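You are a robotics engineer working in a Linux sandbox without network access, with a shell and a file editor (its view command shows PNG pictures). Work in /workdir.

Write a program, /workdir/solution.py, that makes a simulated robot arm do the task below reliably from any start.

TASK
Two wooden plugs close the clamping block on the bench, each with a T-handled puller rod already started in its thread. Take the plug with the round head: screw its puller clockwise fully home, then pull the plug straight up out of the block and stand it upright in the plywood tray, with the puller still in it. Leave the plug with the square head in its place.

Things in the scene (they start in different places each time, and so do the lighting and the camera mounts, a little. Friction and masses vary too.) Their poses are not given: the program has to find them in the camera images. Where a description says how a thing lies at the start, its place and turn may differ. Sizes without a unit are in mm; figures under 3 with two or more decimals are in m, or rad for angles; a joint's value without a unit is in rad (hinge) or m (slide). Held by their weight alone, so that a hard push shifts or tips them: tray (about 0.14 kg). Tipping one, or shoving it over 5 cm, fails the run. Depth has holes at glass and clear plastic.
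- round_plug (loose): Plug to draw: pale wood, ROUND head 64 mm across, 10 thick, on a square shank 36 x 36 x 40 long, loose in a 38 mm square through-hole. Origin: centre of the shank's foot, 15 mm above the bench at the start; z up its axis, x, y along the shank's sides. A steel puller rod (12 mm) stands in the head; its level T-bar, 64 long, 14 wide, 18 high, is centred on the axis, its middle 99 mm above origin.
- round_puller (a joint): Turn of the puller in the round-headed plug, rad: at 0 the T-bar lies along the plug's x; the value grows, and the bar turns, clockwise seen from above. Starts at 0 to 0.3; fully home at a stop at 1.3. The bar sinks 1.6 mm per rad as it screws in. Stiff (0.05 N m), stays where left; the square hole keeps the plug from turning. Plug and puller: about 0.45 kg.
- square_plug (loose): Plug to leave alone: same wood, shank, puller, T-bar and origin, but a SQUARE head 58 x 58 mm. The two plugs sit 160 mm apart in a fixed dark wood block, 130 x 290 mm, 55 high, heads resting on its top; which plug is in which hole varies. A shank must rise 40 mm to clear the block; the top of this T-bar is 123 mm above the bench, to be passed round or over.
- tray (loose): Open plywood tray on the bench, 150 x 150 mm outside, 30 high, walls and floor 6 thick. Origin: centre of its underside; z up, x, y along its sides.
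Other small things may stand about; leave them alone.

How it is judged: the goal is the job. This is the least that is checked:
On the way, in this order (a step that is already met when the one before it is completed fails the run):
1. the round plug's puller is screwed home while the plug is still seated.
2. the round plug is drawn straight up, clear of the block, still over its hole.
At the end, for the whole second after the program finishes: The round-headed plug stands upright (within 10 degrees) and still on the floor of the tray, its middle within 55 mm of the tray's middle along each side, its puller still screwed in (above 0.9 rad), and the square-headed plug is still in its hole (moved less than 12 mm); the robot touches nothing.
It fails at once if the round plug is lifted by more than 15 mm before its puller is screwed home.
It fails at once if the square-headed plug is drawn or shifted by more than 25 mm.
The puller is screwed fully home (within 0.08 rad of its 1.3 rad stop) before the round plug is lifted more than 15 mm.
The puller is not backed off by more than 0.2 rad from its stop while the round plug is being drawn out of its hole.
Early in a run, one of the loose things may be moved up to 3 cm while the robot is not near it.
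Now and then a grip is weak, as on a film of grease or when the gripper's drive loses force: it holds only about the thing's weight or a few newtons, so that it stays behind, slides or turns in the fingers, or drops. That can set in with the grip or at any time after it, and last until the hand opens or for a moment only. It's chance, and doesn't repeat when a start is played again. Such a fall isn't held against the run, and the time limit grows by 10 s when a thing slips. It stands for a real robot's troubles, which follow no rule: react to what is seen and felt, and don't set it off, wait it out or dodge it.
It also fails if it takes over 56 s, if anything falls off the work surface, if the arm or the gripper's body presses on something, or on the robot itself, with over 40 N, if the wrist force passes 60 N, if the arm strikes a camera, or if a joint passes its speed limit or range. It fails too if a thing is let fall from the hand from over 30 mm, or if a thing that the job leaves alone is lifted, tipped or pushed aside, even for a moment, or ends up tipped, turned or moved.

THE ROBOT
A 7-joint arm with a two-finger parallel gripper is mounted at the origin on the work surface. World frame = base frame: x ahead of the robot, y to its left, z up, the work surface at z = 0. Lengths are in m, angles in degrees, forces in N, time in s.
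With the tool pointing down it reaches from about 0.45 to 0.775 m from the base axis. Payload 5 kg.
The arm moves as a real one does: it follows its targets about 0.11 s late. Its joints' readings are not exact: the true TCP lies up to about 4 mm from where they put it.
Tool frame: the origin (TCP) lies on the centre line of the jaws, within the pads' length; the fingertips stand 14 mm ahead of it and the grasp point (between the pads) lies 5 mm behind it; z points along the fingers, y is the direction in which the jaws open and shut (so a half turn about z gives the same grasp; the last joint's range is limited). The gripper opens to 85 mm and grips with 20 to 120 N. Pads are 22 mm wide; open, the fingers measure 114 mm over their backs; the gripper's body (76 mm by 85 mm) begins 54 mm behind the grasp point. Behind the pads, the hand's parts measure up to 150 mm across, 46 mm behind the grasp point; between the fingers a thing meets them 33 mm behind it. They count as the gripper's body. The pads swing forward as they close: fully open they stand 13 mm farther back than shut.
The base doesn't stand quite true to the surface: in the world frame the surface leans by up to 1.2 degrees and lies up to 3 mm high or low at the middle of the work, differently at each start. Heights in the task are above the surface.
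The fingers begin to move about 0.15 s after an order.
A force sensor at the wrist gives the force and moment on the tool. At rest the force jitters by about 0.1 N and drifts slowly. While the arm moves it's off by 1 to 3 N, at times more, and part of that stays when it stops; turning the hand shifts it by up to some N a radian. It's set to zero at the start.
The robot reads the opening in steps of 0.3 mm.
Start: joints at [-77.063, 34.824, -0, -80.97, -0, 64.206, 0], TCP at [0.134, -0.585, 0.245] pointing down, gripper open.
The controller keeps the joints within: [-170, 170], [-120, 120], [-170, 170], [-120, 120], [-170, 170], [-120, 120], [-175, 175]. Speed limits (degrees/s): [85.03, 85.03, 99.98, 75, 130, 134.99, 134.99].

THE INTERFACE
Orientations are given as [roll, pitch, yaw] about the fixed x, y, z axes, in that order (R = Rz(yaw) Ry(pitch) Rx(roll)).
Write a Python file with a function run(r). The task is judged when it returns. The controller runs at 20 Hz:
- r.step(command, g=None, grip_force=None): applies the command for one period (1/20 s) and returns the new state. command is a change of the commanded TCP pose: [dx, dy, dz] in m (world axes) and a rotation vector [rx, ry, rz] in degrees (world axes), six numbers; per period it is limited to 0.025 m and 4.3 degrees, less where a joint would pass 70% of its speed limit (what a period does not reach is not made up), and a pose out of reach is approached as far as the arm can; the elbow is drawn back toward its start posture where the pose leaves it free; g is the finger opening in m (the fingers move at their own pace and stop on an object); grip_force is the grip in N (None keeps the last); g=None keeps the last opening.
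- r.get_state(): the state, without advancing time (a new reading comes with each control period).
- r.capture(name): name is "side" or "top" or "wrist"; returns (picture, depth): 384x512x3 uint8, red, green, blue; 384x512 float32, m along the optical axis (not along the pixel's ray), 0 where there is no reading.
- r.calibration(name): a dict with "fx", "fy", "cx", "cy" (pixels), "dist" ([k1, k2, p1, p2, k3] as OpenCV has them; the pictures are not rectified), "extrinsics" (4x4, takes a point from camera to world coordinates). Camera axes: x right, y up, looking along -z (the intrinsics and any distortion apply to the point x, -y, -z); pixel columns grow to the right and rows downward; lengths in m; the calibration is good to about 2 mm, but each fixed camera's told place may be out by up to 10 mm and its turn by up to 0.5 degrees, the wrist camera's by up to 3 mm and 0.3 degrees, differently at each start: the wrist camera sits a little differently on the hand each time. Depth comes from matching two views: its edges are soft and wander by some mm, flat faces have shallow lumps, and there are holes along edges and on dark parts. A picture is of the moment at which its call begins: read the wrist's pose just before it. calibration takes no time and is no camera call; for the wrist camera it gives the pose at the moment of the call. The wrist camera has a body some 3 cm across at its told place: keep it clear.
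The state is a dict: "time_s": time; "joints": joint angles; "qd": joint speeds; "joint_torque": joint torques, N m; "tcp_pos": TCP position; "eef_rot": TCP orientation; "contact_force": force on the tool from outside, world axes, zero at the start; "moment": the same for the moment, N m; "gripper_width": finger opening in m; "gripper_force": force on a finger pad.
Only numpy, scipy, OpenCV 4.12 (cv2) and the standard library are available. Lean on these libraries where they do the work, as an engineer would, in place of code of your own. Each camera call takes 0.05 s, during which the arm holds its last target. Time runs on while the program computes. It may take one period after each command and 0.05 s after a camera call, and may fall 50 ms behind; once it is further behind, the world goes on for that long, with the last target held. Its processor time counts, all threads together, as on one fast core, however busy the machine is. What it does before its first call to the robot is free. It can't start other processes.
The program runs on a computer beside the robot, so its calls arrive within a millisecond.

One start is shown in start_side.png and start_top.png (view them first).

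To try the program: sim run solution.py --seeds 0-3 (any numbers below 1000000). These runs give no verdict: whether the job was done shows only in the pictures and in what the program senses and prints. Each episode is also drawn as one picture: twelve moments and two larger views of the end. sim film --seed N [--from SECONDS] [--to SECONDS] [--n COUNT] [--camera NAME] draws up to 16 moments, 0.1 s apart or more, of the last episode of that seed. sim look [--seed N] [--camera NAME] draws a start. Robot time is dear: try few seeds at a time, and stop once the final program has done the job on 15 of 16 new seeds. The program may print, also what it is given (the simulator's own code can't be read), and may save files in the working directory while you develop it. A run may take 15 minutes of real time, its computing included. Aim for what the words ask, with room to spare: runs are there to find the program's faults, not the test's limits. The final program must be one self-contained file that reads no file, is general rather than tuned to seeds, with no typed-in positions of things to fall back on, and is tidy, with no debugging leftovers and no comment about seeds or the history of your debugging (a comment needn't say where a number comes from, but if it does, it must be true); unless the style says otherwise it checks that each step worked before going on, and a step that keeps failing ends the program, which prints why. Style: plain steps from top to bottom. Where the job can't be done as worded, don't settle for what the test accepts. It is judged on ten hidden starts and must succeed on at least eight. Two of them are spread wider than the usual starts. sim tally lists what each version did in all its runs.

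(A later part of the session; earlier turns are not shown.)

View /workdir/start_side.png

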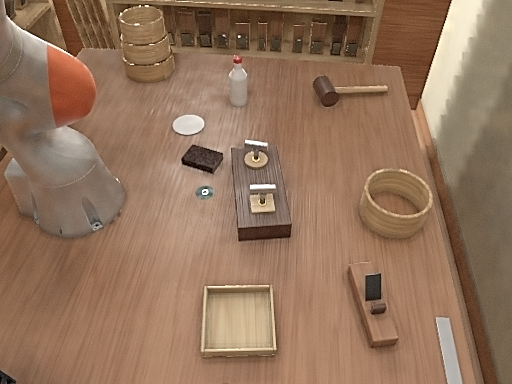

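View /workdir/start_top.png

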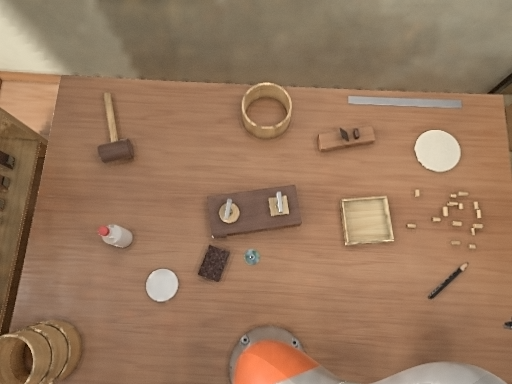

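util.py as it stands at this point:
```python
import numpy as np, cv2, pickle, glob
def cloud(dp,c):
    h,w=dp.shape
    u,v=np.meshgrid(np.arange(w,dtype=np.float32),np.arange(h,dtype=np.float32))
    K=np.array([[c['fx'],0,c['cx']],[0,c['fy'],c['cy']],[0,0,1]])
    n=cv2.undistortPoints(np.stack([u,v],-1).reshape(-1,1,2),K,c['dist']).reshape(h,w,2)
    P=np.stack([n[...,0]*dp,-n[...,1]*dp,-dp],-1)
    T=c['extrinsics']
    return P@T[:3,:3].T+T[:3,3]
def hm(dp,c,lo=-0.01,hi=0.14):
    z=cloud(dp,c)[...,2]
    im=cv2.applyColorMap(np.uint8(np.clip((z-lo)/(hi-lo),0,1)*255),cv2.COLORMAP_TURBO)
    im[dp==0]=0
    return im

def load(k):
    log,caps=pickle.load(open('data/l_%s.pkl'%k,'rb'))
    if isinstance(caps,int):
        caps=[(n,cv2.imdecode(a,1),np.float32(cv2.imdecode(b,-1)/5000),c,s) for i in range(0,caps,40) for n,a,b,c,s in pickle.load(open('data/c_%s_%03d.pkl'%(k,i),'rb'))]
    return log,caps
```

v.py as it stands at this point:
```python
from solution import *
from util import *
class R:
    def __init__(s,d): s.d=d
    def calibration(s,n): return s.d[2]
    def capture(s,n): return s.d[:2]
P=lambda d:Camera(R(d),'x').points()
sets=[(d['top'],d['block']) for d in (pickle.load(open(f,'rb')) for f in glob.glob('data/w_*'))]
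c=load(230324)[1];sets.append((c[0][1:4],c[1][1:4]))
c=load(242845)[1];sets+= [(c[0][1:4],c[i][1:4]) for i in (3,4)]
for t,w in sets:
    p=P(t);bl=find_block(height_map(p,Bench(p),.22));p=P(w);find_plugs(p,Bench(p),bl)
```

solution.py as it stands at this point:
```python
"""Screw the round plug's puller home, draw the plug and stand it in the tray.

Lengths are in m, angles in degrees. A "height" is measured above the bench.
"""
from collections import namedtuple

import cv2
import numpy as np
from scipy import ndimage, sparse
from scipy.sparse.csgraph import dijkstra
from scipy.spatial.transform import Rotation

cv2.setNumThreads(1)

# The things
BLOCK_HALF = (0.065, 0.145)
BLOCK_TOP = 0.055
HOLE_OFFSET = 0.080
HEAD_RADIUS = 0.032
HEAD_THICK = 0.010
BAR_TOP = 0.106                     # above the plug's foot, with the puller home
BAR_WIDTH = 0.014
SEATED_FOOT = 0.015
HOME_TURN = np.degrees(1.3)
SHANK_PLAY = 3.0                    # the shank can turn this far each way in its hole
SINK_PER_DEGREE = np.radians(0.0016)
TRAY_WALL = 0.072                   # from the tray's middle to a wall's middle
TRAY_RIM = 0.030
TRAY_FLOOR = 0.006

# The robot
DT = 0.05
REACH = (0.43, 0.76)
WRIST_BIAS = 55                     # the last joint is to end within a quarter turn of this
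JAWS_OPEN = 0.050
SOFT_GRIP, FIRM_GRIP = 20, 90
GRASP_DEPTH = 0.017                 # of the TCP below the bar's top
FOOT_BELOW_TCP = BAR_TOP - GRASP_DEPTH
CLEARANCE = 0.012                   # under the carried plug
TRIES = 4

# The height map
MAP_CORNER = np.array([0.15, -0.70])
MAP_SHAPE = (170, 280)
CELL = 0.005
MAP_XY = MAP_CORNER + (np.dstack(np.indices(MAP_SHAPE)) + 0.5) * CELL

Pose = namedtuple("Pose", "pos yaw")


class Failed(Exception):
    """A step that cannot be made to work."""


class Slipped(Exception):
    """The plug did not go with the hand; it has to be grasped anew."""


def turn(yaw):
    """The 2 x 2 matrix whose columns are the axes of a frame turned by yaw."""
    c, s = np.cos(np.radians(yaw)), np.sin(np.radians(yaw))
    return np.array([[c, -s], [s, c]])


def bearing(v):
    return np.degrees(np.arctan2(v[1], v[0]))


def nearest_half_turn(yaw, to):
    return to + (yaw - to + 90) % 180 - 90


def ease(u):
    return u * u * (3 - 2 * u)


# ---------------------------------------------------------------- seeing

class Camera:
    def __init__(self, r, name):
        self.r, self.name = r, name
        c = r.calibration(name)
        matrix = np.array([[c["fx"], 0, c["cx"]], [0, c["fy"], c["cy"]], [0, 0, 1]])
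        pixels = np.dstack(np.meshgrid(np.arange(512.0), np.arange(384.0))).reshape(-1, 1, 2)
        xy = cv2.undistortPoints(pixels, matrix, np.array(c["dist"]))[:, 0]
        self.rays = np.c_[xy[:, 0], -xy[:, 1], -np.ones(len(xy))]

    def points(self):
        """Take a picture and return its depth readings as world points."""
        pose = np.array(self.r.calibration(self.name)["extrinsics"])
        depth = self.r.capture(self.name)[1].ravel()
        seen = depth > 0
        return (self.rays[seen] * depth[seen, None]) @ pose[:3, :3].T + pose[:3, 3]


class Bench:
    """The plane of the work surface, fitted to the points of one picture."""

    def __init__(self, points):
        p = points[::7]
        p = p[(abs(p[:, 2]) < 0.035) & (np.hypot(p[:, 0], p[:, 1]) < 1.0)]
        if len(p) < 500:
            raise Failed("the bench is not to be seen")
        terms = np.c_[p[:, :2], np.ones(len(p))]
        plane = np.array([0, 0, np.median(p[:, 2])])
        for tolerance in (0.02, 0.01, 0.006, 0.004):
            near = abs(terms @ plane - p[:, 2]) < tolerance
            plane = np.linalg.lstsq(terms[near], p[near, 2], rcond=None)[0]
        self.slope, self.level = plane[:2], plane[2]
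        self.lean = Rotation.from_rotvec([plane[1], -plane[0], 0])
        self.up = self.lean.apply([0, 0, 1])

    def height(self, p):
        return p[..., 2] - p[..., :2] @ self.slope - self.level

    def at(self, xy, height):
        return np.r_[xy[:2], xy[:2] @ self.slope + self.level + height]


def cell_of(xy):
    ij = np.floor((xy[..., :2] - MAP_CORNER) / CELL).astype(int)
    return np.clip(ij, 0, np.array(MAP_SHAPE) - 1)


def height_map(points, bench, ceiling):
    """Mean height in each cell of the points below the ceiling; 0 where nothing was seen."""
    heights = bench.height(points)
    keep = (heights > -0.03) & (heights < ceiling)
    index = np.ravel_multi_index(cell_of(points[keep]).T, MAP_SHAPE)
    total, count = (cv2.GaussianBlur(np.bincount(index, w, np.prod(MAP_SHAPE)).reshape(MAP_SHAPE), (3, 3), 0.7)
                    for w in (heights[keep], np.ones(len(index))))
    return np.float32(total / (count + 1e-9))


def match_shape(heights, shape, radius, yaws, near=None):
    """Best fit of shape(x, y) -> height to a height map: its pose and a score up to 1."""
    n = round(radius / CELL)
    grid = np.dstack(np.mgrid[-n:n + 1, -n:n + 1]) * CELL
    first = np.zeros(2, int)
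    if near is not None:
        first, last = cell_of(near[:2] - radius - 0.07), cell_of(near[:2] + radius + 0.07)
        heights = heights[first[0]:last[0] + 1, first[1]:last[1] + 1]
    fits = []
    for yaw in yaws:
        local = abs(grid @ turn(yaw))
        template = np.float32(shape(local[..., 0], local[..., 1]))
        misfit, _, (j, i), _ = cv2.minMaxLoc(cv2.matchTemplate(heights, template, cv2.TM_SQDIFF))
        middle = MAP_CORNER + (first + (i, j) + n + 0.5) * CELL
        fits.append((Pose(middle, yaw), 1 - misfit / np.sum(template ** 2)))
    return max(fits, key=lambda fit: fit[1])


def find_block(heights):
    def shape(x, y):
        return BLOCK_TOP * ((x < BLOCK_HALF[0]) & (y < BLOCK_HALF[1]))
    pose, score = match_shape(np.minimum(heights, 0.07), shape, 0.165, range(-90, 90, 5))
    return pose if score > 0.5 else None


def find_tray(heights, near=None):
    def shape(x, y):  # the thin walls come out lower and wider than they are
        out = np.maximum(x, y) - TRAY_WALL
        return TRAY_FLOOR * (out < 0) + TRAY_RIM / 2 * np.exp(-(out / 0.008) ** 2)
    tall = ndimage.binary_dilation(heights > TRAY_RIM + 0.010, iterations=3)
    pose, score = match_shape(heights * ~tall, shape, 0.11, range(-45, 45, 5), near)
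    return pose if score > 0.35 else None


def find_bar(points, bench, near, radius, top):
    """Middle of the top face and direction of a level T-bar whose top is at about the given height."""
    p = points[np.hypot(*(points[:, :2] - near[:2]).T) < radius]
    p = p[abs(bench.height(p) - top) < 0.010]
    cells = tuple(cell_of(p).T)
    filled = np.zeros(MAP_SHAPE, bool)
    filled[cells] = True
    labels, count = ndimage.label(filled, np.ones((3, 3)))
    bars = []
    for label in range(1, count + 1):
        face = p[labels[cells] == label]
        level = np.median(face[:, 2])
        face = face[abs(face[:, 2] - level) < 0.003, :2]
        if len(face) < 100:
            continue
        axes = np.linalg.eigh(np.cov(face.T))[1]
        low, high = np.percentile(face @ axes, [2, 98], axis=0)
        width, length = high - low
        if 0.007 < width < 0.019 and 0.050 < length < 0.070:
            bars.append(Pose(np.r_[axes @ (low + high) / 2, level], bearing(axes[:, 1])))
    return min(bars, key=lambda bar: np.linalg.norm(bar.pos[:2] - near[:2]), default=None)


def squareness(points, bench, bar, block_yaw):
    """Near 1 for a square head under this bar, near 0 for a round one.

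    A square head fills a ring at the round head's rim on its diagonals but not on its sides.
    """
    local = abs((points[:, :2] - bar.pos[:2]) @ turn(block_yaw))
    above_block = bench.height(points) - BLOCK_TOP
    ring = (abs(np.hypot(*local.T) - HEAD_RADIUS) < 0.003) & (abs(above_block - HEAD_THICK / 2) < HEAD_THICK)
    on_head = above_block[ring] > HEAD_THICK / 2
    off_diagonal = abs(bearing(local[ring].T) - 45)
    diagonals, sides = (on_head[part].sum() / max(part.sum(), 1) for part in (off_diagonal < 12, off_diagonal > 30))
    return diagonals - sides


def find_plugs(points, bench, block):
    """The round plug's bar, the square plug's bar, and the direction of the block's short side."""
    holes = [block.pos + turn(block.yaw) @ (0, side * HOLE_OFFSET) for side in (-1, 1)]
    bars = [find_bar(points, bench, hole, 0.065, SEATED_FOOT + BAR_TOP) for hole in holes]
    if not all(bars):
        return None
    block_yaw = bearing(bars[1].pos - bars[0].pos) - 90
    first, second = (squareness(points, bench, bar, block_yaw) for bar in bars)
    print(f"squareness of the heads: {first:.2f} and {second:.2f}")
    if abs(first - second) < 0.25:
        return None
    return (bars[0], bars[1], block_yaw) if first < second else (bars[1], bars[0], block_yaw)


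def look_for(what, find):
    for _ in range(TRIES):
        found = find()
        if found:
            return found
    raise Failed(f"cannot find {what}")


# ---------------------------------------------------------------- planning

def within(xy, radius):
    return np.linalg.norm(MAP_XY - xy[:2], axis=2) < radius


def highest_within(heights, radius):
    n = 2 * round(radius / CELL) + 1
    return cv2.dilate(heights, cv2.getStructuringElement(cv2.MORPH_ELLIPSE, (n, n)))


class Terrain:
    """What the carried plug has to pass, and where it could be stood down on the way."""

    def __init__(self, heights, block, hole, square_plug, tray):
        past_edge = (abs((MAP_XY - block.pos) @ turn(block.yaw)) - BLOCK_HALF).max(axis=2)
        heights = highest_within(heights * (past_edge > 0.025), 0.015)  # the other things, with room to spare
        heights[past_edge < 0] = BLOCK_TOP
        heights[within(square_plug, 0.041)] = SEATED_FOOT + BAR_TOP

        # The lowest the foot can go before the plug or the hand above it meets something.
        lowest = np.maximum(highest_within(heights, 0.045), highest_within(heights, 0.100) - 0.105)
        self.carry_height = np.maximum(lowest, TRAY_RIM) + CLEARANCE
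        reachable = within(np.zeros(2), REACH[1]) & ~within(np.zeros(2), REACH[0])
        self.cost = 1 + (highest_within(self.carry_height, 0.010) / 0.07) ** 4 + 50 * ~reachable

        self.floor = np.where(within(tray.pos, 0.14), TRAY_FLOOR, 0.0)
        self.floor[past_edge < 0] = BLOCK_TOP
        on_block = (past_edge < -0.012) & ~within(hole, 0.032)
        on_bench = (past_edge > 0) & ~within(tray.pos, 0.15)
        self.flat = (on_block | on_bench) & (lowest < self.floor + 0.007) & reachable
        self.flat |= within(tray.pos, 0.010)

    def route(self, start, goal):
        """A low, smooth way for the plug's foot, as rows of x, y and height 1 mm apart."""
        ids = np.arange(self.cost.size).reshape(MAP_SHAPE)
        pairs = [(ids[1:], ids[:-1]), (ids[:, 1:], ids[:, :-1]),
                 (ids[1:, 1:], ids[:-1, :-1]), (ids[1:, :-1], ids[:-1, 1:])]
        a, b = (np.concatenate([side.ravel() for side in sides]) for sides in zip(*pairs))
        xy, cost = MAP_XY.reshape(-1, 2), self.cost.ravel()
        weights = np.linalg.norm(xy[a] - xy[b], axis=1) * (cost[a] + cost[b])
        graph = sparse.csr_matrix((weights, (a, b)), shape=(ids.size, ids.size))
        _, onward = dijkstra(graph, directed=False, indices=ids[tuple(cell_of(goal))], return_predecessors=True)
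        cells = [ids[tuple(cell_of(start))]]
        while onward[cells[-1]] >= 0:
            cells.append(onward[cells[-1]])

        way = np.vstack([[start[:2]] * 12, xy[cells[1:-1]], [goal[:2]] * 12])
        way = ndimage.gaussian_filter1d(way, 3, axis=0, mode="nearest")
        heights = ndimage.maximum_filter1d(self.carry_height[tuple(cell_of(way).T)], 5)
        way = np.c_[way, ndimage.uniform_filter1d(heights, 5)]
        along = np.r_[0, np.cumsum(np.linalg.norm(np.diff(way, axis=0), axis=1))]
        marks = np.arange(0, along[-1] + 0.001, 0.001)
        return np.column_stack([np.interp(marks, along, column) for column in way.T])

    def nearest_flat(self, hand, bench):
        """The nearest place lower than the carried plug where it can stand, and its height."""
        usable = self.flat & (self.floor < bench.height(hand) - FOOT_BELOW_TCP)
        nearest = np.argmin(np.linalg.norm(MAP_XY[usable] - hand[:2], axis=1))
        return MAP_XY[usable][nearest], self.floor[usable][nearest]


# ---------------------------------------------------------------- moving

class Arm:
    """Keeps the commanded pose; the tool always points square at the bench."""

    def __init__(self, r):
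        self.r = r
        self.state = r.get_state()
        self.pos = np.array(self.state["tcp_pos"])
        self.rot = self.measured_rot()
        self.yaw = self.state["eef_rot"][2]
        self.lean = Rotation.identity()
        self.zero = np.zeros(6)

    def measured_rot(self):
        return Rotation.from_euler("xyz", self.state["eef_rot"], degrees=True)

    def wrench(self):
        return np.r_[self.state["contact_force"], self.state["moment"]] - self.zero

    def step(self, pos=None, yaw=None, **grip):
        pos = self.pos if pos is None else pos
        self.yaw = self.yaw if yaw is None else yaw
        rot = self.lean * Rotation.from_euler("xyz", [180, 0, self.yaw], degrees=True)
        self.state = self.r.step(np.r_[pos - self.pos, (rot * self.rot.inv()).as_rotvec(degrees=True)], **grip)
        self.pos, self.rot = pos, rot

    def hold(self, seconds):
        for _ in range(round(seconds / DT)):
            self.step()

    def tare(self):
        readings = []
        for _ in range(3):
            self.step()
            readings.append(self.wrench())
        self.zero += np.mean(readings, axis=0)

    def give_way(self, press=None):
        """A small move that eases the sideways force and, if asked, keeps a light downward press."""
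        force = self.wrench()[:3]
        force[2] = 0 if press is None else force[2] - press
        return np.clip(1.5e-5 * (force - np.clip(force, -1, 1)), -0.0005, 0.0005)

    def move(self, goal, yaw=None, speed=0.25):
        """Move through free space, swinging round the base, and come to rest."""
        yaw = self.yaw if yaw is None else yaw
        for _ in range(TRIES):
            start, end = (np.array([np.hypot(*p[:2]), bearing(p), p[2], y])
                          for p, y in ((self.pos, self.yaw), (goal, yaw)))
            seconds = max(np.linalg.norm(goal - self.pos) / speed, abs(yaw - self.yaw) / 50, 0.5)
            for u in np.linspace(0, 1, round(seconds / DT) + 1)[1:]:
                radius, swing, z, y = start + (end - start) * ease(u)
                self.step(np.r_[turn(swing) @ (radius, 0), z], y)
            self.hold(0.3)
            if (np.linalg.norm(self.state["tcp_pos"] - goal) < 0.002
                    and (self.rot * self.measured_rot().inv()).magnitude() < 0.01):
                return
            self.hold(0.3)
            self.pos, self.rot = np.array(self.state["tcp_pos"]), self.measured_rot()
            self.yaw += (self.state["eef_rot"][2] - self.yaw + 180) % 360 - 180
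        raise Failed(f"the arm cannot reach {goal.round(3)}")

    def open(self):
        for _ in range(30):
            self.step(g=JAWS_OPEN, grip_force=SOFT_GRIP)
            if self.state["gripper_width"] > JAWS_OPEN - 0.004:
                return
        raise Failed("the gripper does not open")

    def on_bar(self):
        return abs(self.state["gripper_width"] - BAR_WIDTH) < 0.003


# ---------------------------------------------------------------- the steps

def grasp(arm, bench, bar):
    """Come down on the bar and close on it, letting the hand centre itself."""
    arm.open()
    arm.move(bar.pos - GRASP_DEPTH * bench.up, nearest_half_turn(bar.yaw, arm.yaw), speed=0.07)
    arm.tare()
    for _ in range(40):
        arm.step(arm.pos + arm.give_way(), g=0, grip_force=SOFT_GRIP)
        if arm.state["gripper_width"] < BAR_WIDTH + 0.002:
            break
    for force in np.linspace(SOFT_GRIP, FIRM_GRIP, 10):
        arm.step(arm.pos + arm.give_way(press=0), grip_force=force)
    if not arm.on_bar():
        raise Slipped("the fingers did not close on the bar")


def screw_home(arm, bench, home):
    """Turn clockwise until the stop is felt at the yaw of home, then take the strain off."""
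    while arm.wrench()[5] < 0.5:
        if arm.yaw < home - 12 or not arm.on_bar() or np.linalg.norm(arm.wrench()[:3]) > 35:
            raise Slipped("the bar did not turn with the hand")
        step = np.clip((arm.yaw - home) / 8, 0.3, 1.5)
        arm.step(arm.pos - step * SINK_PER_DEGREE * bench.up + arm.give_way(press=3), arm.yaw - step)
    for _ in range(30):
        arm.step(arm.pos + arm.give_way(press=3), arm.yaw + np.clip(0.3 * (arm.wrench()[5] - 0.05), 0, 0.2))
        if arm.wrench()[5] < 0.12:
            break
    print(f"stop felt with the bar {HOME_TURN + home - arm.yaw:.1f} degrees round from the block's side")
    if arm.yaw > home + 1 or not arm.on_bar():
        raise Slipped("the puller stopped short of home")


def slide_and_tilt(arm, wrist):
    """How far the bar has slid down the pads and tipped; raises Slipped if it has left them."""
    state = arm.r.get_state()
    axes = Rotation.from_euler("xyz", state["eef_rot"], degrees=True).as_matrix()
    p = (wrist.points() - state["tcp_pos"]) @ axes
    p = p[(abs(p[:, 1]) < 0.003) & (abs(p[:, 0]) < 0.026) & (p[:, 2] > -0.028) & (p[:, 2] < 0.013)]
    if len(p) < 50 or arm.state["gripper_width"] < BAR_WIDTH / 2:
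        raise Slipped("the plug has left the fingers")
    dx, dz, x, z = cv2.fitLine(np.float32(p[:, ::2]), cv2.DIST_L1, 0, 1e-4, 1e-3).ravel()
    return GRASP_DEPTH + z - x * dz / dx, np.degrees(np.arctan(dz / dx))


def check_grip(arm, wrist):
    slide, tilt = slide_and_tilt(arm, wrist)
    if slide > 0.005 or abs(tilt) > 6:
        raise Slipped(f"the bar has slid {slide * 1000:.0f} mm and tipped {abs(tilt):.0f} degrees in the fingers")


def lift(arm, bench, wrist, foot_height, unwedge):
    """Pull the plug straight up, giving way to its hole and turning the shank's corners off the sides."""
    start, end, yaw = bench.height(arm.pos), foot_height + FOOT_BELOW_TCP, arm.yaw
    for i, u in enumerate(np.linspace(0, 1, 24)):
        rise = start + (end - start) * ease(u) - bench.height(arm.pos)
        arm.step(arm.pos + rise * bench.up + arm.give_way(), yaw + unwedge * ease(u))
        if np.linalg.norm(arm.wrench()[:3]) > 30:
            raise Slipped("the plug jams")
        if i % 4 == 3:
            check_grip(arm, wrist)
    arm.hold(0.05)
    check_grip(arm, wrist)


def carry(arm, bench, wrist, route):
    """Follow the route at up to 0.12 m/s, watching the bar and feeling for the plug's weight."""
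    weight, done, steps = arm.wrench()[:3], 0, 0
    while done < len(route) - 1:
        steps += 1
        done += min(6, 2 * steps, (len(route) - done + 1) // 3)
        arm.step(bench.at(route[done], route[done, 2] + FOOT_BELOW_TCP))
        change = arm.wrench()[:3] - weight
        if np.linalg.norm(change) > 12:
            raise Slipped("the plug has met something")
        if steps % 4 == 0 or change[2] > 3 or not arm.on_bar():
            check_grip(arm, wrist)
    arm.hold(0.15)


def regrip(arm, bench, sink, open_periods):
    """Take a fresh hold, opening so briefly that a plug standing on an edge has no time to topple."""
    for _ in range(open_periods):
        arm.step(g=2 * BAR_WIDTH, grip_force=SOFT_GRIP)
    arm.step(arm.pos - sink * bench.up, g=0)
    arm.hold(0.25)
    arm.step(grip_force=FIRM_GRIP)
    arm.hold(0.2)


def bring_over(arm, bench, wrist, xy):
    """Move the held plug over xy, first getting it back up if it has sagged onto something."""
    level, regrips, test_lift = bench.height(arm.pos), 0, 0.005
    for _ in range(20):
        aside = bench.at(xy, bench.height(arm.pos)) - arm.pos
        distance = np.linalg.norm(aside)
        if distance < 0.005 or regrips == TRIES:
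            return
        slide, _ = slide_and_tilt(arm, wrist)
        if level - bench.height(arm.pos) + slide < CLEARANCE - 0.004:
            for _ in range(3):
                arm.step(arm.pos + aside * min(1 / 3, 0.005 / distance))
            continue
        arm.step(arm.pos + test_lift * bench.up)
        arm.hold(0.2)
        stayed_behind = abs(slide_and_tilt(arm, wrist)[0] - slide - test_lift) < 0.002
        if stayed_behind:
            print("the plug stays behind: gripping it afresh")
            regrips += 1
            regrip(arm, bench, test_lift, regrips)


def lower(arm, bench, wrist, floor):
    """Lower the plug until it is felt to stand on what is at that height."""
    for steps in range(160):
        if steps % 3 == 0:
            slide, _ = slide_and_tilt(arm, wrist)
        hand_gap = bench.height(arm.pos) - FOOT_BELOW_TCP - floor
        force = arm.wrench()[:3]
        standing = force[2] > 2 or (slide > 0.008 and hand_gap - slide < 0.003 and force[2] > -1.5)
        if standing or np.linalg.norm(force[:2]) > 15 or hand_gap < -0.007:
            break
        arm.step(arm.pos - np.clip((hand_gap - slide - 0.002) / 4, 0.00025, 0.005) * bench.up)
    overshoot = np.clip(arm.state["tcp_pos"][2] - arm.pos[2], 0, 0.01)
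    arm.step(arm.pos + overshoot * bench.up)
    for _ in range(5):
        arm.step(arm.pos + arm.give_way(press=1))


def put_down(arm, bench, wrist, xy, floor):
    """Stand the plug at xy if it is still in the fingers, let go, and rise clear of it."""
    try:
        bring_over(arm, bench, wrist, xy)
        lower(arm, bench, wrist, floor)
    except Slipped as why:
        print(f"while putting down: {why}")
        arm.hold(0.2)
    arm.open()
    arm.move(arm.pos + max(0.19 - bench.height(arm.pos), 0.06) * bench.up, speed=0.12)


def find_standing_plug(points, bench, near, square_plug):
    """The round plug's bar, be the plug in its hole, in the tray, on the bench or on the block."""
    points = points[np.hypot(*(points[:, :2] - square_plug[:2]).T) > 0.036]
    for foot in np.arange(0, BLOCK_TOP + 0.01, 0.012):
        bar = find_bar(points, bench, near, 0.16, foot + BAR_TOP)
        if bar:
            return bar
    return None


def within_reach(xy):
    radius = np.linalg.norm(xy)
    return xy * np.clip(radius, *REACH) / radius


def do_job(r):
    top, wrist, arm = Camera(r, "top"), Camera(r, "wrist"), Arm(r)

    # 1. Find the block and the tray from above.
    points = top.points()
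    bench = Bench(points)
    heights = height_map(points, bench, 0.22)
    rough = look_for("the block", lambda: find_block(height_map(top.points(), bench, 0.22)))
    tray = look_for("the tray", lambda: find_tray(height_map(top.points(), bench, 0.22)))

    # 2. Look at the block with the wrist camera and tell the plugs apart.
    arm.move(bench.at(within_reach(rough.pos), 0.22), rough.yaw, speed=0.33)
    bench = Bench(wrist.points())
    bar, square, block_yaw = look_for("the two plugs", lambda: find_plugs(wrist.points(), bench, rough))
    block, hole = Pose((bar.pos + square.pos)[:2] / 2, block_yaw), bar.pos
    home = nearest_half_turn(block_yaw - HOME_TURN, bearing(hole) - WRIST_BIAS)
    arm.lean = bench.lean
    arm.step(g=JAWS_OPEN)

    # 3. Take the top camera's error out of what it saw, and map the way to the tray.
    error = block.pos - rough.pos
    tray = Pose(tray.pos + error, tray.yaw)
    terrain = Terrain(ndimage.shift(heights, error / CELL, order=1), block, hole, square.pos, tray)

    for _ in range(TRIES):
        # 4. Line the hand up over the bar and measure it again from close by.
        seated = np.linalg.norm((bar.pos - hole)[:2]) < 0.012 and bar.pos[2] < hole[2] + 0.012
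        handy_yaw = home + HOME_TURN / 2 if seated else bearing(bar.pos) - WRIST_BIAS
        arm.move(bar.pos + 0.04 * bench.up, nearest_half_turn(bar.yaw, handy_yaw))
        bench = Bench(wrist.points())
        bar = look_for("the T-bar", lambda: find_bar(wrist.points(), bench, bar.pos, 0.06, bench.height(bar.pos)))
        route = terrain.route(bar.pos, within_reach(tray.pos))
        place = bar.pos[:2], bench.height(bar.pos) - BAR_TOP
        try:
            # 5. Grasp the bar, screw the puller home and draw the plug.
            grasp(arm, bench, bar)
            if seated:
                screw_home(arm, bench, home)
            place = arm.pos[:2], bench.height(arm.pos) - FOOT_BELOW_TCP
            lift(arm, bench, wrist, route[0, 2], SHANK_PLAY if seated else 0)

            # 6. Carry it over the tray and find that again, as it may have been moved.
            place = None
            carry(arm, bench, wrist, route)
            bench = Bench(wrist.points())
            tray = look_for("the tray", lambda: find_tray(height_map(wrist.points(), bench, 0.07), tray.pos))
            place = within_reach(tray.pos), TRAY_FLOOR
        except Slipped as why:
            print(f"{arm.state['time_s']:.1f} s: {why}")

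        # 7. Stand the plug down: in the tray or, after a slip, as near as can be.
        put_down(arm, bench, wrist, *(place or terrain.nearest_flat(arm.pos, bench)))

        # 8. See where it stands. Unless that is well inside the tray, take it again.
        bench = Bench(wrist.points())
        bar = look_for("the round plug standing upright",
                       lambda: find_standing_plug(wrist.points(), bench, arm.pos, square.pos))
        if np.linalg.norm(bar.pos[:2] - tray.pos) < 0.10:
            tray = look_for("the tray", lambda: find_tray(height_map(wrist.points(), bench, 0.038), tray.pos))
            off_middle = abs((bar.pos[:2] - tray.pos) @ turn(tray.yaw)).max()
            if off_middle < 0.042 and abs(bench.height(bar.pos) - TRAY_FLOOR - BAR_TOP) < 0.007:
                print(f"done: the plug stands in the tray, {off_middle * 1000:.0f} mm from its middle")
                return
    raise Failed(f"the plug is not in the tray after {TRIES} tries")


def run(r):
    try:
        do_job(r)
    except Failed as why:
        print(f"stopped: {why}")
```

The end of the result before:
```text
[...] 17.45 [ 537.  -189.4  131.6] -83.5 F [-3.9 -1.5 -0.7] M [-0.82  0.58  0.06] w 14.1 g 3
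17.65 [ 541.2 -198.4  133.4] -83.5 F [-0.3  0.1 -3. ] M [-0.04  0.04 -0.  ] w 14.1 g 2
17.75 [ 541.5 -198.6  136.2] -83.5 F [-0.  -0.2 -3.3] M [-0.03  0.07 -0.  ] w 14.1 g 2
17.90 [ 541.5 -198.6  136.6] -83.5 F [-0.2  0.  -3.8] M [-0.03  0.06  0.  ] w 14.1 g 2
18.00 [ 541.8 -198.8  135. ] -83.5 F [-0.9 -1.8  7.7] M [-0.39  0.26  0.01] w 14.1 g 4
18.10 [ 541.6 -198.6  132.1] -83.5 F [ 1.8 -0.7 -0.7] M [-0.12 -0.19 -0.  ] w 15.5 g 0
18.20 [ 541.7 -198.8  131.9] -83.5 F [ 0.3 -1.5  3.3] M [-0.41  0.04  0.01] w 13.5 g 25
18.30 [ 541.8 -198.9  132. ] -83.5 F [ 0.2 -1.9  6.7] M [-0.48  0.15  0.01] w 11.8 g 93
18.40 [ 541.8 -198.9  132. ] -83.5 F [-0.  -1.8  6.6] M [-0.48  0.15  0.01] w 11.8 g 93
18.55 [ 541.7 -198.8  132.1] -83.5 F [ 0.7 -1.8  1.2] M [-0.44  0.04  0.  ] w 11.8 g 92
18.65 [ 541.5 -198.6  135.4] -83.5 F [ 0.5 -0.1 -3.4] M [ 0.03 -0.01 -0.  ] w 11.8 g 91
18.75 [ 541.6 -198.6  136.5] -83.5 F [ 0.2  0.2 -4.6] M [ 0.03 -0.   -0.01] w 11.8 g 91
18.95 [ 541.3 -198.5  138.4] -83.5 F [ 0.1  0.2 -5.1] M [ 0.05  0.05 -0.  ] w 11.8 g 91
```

```bash
cd /workdir; mk(){ cat solution.py wrap.txt > test.py; sed "s/@@/$1/" fault.txt >> test.py; }
mk "{282498:(0.045,999,0.01396)}"; sim run test.py --seeds 10
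cat > v.py <<'E'
import solution as S
from solution import *
from util import *
class R:
    def __init__(s,d): s.d=d
    def calibration(s,n): return s.d[3]
    def capture(s,n): return s.d[1:3]
P=lambda d:Camera(R(d),'x').points()
ms=S.match_shape; sc=[]
def m(*a):
    o=ms(*a); sc.append(round(float(o[1]),2)); return o
S.match_shape=m
for f in glob.glob('data/c_*_000.pkl'):
    k=f.split('_')[1]; c=load(k)[1]; sc.clear()
    p=P(c[0]);H=height_map(p,Bench(p),.22);b=find_block(H);t=find_tray(H)
    find_block(H*~within(b.pos,.18));find_tray(H*~within(t.pos,.13))
    for x in c:
        if x[0]=='wrist' and np.linalg.norm(x[4]['tcp_pos'][:2]-t.pos)<.03:
            p=P(x);find_tray(height_map(p,Bench(p),.07),t.pos);break
    p=P(c[-1]);find_tray(height_map(p,Bench(p),.038),t.pos)
    print(k,'block,tray,2nd block,2nd tray,wrist,final',sc)
E
python3 v.py; sed -n '1,60p;505,600p' solution.py
```

```text
seed 10: ran (30.05 s)
  peaks (forces smoothed over 0.04 s; joint_speed as a share of its limit): {'wrist_N': 8.5, 'joint_speed': 0.51}
  printed:
    key 282498
    squareness of the heads: -0.07 and 0.70
    stop felt with the bar 78.2 degrees round from the block's side
    FAULT at 12.3 (0.045, 999, 0.01396)
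    12.7 s: the bar has slid 16 mm and tipped 1 degrees in the fingers
    while putting down: the plug has left the fingers
    stop felt with the bar 78.2 degrees round from the block's side
    done: the plug stands in the tray, 4 mm from its middle
seed 10 drawn, picture: /workdir/pics/film_34_10.png
1 run
258028 block,tray,2nd block,2nd tray,wrist,final [0.78, 0.85, 0.33, 0.34, 0.59, 0.43]
282498 block,tray,2nd block,2nd tray,wrist,final [0.92, 0.84, 0.3, 0.46, 0.54, 0.48]
224239 block,tray,2nd block,2nd tray,wrist,final [0.92, 0.84, 0.38, 0.31, 0.59, 0.49]
269095 block,tray,2nd block,2nd tray,wrist,final [0.93, 0.82, 0.33, 0.32, 0.53, 0.47]
277196 block,tray,2nd block,2nd tray,wrist,final [0.92, 0.89, 0.31, 0.32, 0.6, 0.48]
230659 block,tray,2nd block,2nd tray,wrist,final [0.92, 0.84, 0.31, 0.3, 0.44, 0.44]
"""Screw the round plug's puller home, draw the plug and stand it in the tray.

Lengths are in m, angles in degrees. A "height" is measured above the bench.
"""
from collections import namedtuple

import cv2
import numpy as np
from scipy import ndimage, sparse
from scipy.sparse.csgraph import dijkstra
from scipy.spatial.transform import Rotation

cv2.setNumThreads(1)

# The things
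BLOCK_HALF = (0.065, 0.145)
BLOCK_TOP = 0.055
HOLE_OFFSET = 0.080
HEAD_RADIUS = 0.032
HEAD_THICK = 0.010
BAR_TOP = 0.106                     # above the plug's foot, with the puller home
BAR_WIDTH = 0.014
SEATED_FOOT = 0.015
HOME_TURN = np.degrees(1.3)
SHANK_PLAY = 3.0                    # the shank can turn this far each way in its hole
SINK_PER_DEGREE = np.radians(0.0016)
TRAY_WALL = 0.072                   # from the tray's middle to a wall's middle
TRAY_RIM = 0.030
TRAY_FLOOR = 0.006

# The robot
DT = 0.05
REACH = (0.43, 0.76)
WRIST_BIAS = 55                     # the last joint is to end within a quarter turn of this
JAWS_OPEN = 0.050
SOFT_GRIP, FIRM_GRIP = 20, 90
GRASP_DEPTH = 0.017                 # of the TCP below the bar's top
FOOT_BELOW_TCP = BAR_TOP - GRASP_DEPTH
CLEARANCE = 0.012                   # under the carried plug
TRIES = 4

# The height map
MAP_CORNER = np.array([0.15, -0.70])
MAP_SHAPE = (170, 280)
CELL = 0.005
MAP_XY = MAP_CORNER + (np.dstack(np.indices(MAP_SHAPE)) + 0.5) * CELL

Pose = namedtuple("Pose", "pos yaw")


class Failed(Exception):
    """A step that cannot be made to work."""


class Slipped(Exception):
    """The plug did not go with the hand; it has to be grasped anew."""


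def turn(yaw):
    """The 2 x 2 matrix whose columns are the axes of a frame turned by yaw."""
def find_standing_plug(points, bench, near, square_plug):
    """The round plug's bar, be the plug in its hole, in the tray, on the bench or on the block."""
    points = points[np.hypot(*(points[:, :2] - square_plug[:2]).T) > 0.036]
    for foot in np.arange(0, BLOCK_TOP + 0.01, 0.012):
        bar = find_bar(points, bench, near, 0.16, foot + BAR_TOP)
        if bar:
            return bar
    return None


def within_reach(xy):
    radius = np.linalg.norm(xy)
    return xy * np.clip(radius, *REACH) / radius


def do_job(r):
    top, wrist, arm = Camera(r, "top"), Camera(r, "wrist"), Arm(r)

    # 1. Find the block and the tray from above.
    points = top.points()
    bench = Bench(points)
    heights = height_map(points, bench, 0.22)
    rough = look_for("the block", lambda: find_block(height_map(top.points(), bench, 0.22)))
    tray = look_for("the tray", lambda: find_tray(height_map(top.points(), bench, 0.22)))

    # 2. Look at the block with the wrist camera and tell the plugs apart.
    arm.move(bench.at(within_reach(rough.pos), 0.22), rough.yaw, speed=0.33)
    bench = Bench(wrist.points())
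    bar, square, block_yaw = look_for("the two plugs", lambda: find_plugs(wrist.points(), bench, rough))
    block, hole = Pose((bar.pos + square.pos)[:2] / 2, block_yaw), bar.pos
    home = nearest_half_turn(block_yaw - HOME_TURN, bearing(hole) - WRIST_BIAS)
    arm.lean = bench.lean
    arm.step(g=JAWS_OPEN)

    # 3. Take the top camera's error out of what it saw, and map the way to the tray.
    error = block.pos - rough.pos
    tray = Pose(tray.pos + error, tray.yaw)
    terrain = Terrain(ndimage.shift(heights, error / CELL, order=1), block, hole, square.pos, tray)

    for _ in range(TRIES):
        # 4. Line the hand up over the bar and measure it again from close by.
        seated = np.linalg.norm((bar.pos - hole)[:2]) < 0.012 and bar.pos[2] < hole[2] + 0.012
        handy_yaw = home + HOME_TURN / 2 if seated else bearing(bar.pos) - WRIST_BIAS
        arm.move(bar.pos + 0.04 * bench.up, nearest_half_turn(bar.yaw, handy_yaw))
        bench = Bench(wrist.points())
        bar = look_for("the T-bar", lambda: find_bar(wrist.points(), bench, bar.pos, 0.06, bench.height(bar.pos)))
        route = terrain.route(bar.pos, within_reach(tray.pos))
        place = bar.pos[:2], bench.height(bar.pos) - BAR_TOP
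        try:
            # 5. Grasp the bar, screw the puller home and draw the plug.
            grasp(arm, bench, bar)
            if seated:
                screw_home(arm, bench, home)
            place = arm.pos[:2], bench.height(arm.pos) - FOOT_BELOW_TCP
            lift(arm, bench, wrist, route[0, 2], SHANK_PLAY if seated else 0)

            # 6. Carry it over the tray and find that again, as it may have been moved.
            place = None
            carry(arm, bench, wrist, route)
            bench = Bench(wrist.points())
            tray = look_for("the tray", lambda: find_tray(height_map(wrist.points(), bench, 0.07), tray.pos))
            place = within_reach(tray.pos), TRAY_FLOOR
        except Slipped as why:
            print(f"{arm.state['time_s']:.1f} s: {why}")

        # 7. Stand the plug down: in the tray or, after a slip, as near as can be.
        put_down(arm, bench, wrist, *(place or terrain.nearest_flat(arm.pos, bench)))

        # 8. See where it stands. Unless that is well inside the tray, take it again.
        bench = Bench(wrist.points())
        bar = look_for("the round plug standing upright",
                       lambda: find_standing_plug(wrist.points(), bench, arm.pos, square.pos))
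        if np.linalg.norm(bar.pos[:2] - tray.pos) < 0.10:
            tray = look_for("the tray", lambda: find_tray(height_map(wrist.points(), bench, 0.038), tray.pos))
            off_middle = abs((bar.pos[:2] - tray.pos) @ turn(tray.yaw)).max()
            if off_middle < 0.042 and abs(bench.height(bar.pos) - TRAY_FLOOR - BAR_TOP) < 0.007:
                print(f"done: the plug stands in the tray, {off_middle * 1000:.0f} mm from its middle")
                return
    raise Failed(f"the plug is not in the tray after {TRIES} tries")


def run(r):
    try:
        do_job(r)
    except Failed as why:
        print(f"stopped: {why}")
```

```bash
cd /workdir; python3 - <<'E'
s=open('solution.py').read()
def rep(a,b):
    global s
    assert s.count(a)==1,a
    s=s.replace(a,b)
rep("match_shape(heights * ~tall, shape","match_shape(np.minimum(heights, TRAY_RIM / 2) * ~tall, shape")
rep("# the thin walls come out lower and wider than they are","# from afar the thin walls come out lower and wider than they are")
rep("    arm.lean = bench.lean\n    arm.step(g=JAWS_OPEN)\n","    arm.lean = bench.lean\n")
rep("    arm.move(bench.at(within_reach(rough.pos), 0.22), rough.yaw, speed=0.33)\n","""    arm.step(g=JAWS_OPEN)
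    viewpoint = within_reach(rough.pos - turn(rough.yaw) @ (0.015, 0))  # the fingers must not hide the bars
    arm.move(bench.at(viewpoint, 0.22), rough.yaw, speed=0.33)
""")
def cut(a,b):
    global s
    i=s.index(a);j=s.index(b,i);t=s[i:j];s=s[:i]+s[j:];return t
t=cut('def find_standing_plug','def within_reach'); rep('def look_for(',t+'def look_for(')
t=cut('def within_reach','def do_job'); rep('def highest_within(',t+'def highest_within(')
open('solution.py','w').write(s)
E
python3 v.py; sim run solution.py --seeds 100-105
```

```text
258028 block,tray,2nd block,2nd tray,wrist,final [0.78, 0.85, 0.33, 0.34, 0.67, 0.75]
282498 block,tray,2nd block,2nd tray,wrist,final [0.92, 0.84, 0.3, 0.46, 0.68, 0.75]
224239 block,tray,2nd block,2nd tray,wrist,final [0.92, 0.85, 0.38, 0.31, 0.69, 0.76]
269095 block,tray,2nd block,2nd tray,wrist,final [0.93, 0.83, 0.33, 0.32, 0.68, 0.77]
277196 block,tray,2nd block,2nd tray,wrist,final [0.92, 0.89, 0.31, 0.32, 0.71, 0.78]
230659 block,tray,2nd block,2nd tray,wrist,final [0.92, 0.85, 0.31, 0.3, 0.67, 0.78]
seed 100: ran (23.25 s)
  peaks (forces smoothed over 0.04 s; joint_speed as a share of its limit): {'wrist_N': 6.07, 'joint_speed': 0.51}
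  printed:
    squareness of the heads: 0.82 and -0.12
    stop felt with the bar 77.8 degrees round from the block's side
    done: the plug stands in the tray, 1 mm from its middle
seed 101: ran (23.15 s)
  peaks (forces smoothed over 0.04 s; joint_speed as a share of its limit): {'wrist_N': 7.2, 'joint_speed': 0.49}
  printed:
    squareness of the heads: -0.24 and 0.82
    stop felt with the bar 78.1 degrees round from the block's side
    done: the plug stands in the tray, 0 mm from its middle
seed 102: ran (22.15 s)
  peaks (forces smoothed over 0.04 s; joint_speed as a share of its limit): {'wrist_N': 9.36, 'joint_speed': 0.51}
  printed:
    squareness of the heads: 0.02 and 0.78
    stop felt with the bar 78.3 degrees round from the block's side
    done: the plug stands in the tray, 4 mm from its middle
seed 103: ran (25.1 s)
  peaks (forces smoothed over 0.04 s; joint_speed as a share of its limit): {'wrist_N': 8.34, 'joint_speed': 0.49}
  printed:
    squareness of the heads: 0.74 and -0.05
    stop felt with the bar 78.1 degrees round from the block's side
    done: the plug stands in the tray, 4 mm from its middle
seed 104: ran (25.4 s)
  peaks (forces smoothed over 0.04 s; joint_speed as a share of its limit): {'wrist_N': 7.3, 'joint_speed': 0.5}
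  printed:
    squareness of the heads: 0.77 and -0.20
    stop felt with the bar 78.3 degrees round from the block's side
    done: the plug stands in the tray, 5 mm from its middle
seed 105: ran (22.95 s)
  peaks (forces smoothed over 0.04 s; joint_speed as a share of its limit): {'wrist_N': 8.78, 'joint_speed': 0.49}
  printed:
    squareness of the heads: -0.01 and 0.75
    stop felt with the bar 78.0 degrees round from the block's side
    done: the plug stands in the tray, 5 mm from its middle
seed 100 drawn, picture: /workdir/pics/film_40_100.png
seed 101 drawn, picture: /workdir/pics/film_40_101.png
seed 102 drawn, picture: /workdir/pics/film_40_102.png
seed 103 drawn, picture: /workdir/pics/film_40_103.png
seed 104 drawn, picture: /workdir/pics/film_40_104.png
seed 105 drawn, picture: /workdir/pics/film_40_105.png
6 run
```

```bash
cd /workdir; sim run solution.py --seeds 106-110
```

```text
seed 106: ran (23.8 s)
  peaks (forces smoothed over 0.04 s; joint_speed as a share of its limit): {'wrist_N': 9.19, 'joint_speed': 0.47}
  printed:
    squareness of the heads: 0.80 and -0.15
    stop felt with the bar 78.2 degrees round from the block's side
    done: the plug stands in the tray, 1 mm from its middle
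seed 107: ran (21.95 s)
  peaks (forces smoothed over 0.04 s; joint_speed as a share of its limit): {'wrist_N': 13.16, 'joint_speed': 0.51}
  printed:
    squareness of the heads: -0.09 and 0.70
    stop felt with the bar 78.5 degrees round from the block's side
    done: the plug stands in the tray, 6 mm from its middle
seed 108: ran (21.95 s, 0.05 s of it while the program computed)
  peaks (forces smoothed over 0.04 s; joint_speed as a share of its limit): {'wrist_N': 8.83, 'joint_speed': 0.51}
  printed:
    squareness of the heads: -0.01 and 0.77
    stop felt with the bar 78.1 degrees round from the block's side
    done: the plug stands in the tray, 4 mm from its middle
seed 109: ran (25.2 s)
  peaks (forces smoothed over 0.04 s; joint_speed as a share of its limit): {'wrist_N': 8.94, 'joint_speed': 0.51}
  printed:
    squareness of the heads: 0.80 and -0.02
    stop felt with the bar 77.9 degrees round from the block's side
    done: the plug stands in the tray, 3 mm from its middle
seed 110: ran (23.4 s)
  peaks (forces smoothed over 0.04 s; joint_speed as a share of its limit): {'wrist_N': 7.68, 'joint_speed': 0.48}
  printed:
    squareness of the heads: 0.74 and -0.15
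    stop felt with the bar 78.3 degrees round from the block's side
    done: the plug stands in the tray, 1 mm from its middle
seed 106 drawn, picture: /workdir/pics/film_45_106.png
seed 107 drawn, picture: /workdir/pics/film_45_107.png
seed 108 drawn, picture: /workdir/pics/film_45_108.png
seed 109 drawn, picture: /workdir/pics/film_45_109.png
seed 110 drawn, picture: /workdir/pics/film_45_110.png
5 run
```

```bash
cd /workdir; sim run solution.py --seeds 111-115; python3 - <<'E'
import cv2,glob,numpy as np
t=[cv2.resize(cv2.imread(glob.glob('pics/film_*_%d.png'%k)[0])[675:],(666,250),interpolation=cv2.INTER_AREA) for k in range(100,116)]
t+=[t[0]*0]*2
cv2.imwrite('a.png',np.vstack([np.hstack(t[i:i+3]) for i in range(0,18,3)]))
E
sim tally
```

View /workdir/a.png

```text
seed 111: ran (23.9 s)
  peaks (forces smoothed over 0.04 s; joint_speed as a share of its limit): {'wrist_N': 6.0, 'joint_speed': 0.48}
  printed:
    squareness of the heads: 0.83 and -0.10
    stop felt with the bar 78.3 degrees round from the block's side
    done: the plug stands in the tray, 5 mm from its middle
seed 112: ran (24.15 s)
  peaks (forces smoothed over 0.04 s; joint_speed as a share of its limit): {'wrist_N': 8.55, 'joint_speed': 0.53}
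  printed:
    squareness of the heads: 0.79 and 0.06
    stop felt with the bar 78.1 degrees round from the block's side
    done: the plug stands in the tray, 6 mm from its middle
seed 113: ran (22.75 s)
  peaks (forces smoothed over 0.04 s; joint_speed as a share of its limit): {'wrist_N': 10.15, 'joint_speed': 0.48}
  printed:
    squareness of the heads: -0.07 and 0.77
    stop felt with the bar 77.9 degrees round from the block's side
    done: the plug stands in the tray, 1 mm from its middle
seed 114: ran (27.4 s)
  peaks (forces smoothed over 0.04 s; joint_speed as a share of its limit): {'wrist_N': 10.61, 'joint_speed': 0.47}
  printed:
    squareness of the heads: 0.75 and -0.11
    stop felt with the bar 78.2 degrees round from the block's side
    done: the plug stands in the tray, 1 mm from its middle
seed 115: ran (22.05 s)
  peaks (forces smoothed over 0.04 s; joint_speed as a share of its limit): {'wrist_N': 9.67, 'joint_speed': 0.5}
  printed:
    squareness of the heads: -0.09 and 0.81
    stop felt with the bar 77.8 degrees round from the block's side
    done: the plug stands in the tray, 1 mm from its middle
seed 111 drawn, picture: /workdir/pics/film_50_111.png
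seed 112 drawn, picture: /workdir/pics/film_50_112.png
seed 113 drawn, picture: /workdir/pics/film_50_113.png
seed 114 drawn, picture: /workdir/pics/film_50_114.png
seed 115 drawn, picture: /workdir/pics/film_50_115.png
5 run
version 1, grab.py: 6 runs, on seeds 0-5; peak wrist force 0 N, highest fall 0 mm, largest shift of a thing to be left alone 0 mm
version 2, grab2.py: 3 runs, on seeds 2-4; peak wrist force 4 N, highest fall 0 mm, largest shift of a thing to be left alone 0 mm
version 3, test.py: 1 runs, on seeds 3; peak wrist force 35 N, highest fall 0 mm, largest shift of a thing to be left alone 0 mm
version 4, test.py: 4 runs, on seeds 4-7; peak wrist force 14 N, highest fall 0 mm, largest shift of a thing to be left alone 0 mm
version 5, test.py: 6 runs, on seeds 8-13; peak wrist force 10 N, highest fall 0 mm, largest shift of a thing to be left alone 0 mm
version 6, test.py: 4 runs, on seeds 8-11; peak wrist force 11 N, highest fall 22 mm, largest shift of a thing to be left alone 0 mm
version 7, test.py: 3 runs, on seeds 10,12-13; peak wrist force 76 N, highest fall 0 mm, largest shift of a thing to be left alone 0 mm
version 8, test.py: 3 runs, on seeds 10,12-13; peak wrist force 9 N, highest fall 14 mm, largest shift of a thing to be left alone 0 mm
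version 9, test.py: 3 runs, on seeds 10,12-13; peak wrist force 17 N, highest fall 0 mm, largest shift of a thing to be left alone 0 mm
version 10, test.py: 1 runs, on seeds 10; peak wrist force 8 N, highest fall 15 mm, largest shift of a thing to be left alone 0 mm
version 11, solution.py as it stands: 16 runs, on seeds 100-115; peak wrist force 13 N, highest fall 0 mm, largest shift of a thing to be left alone 0 mm
```

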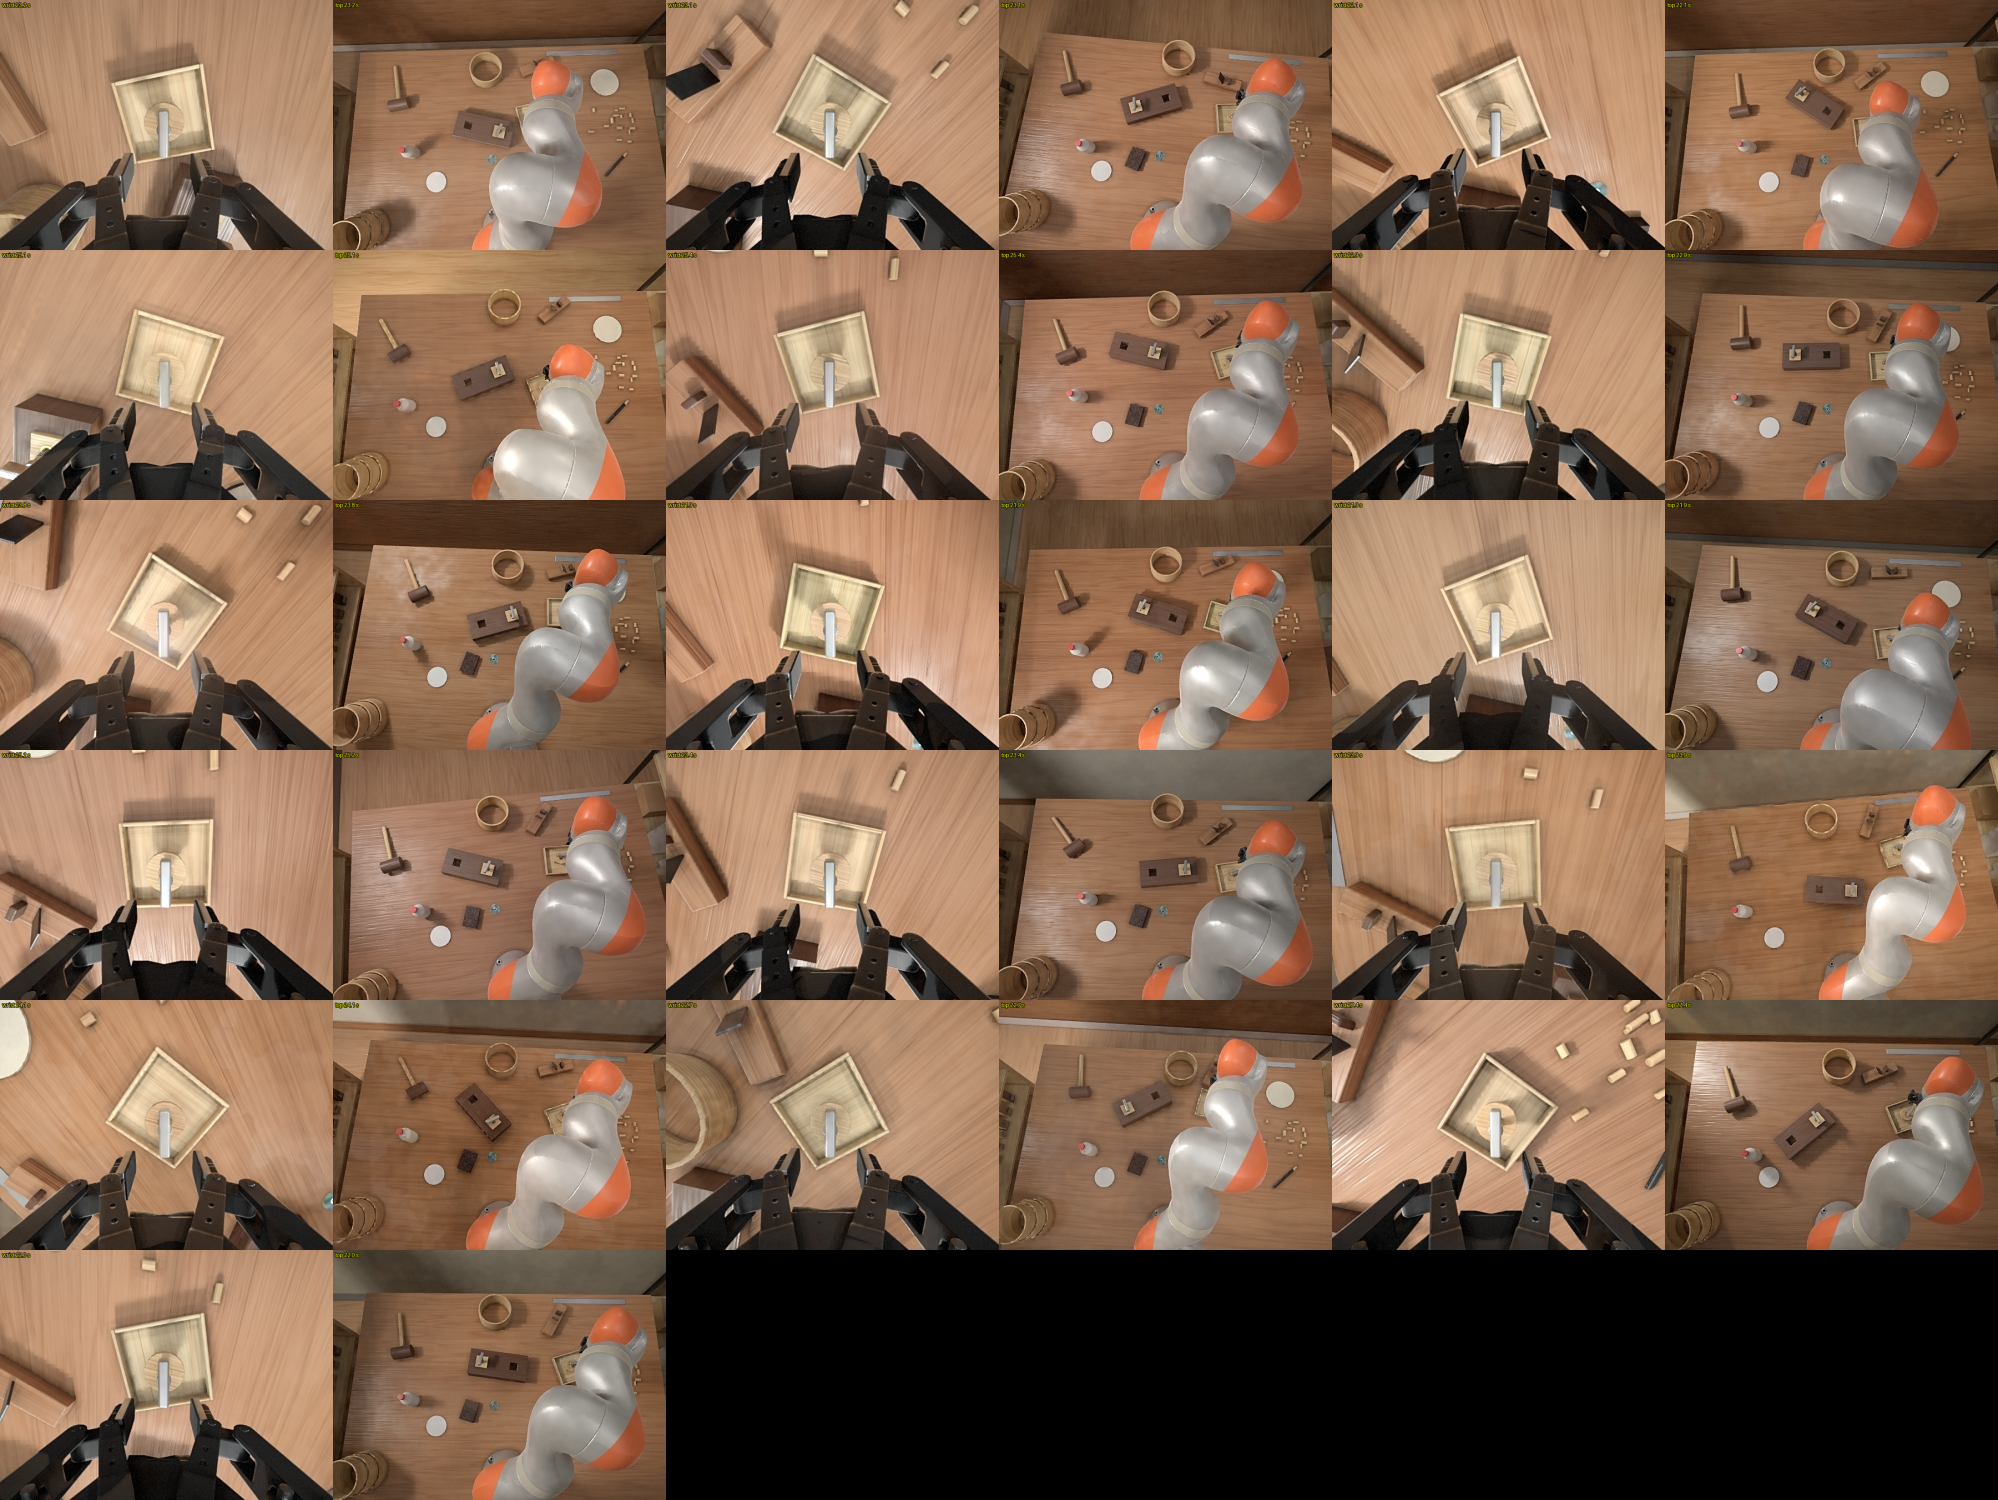

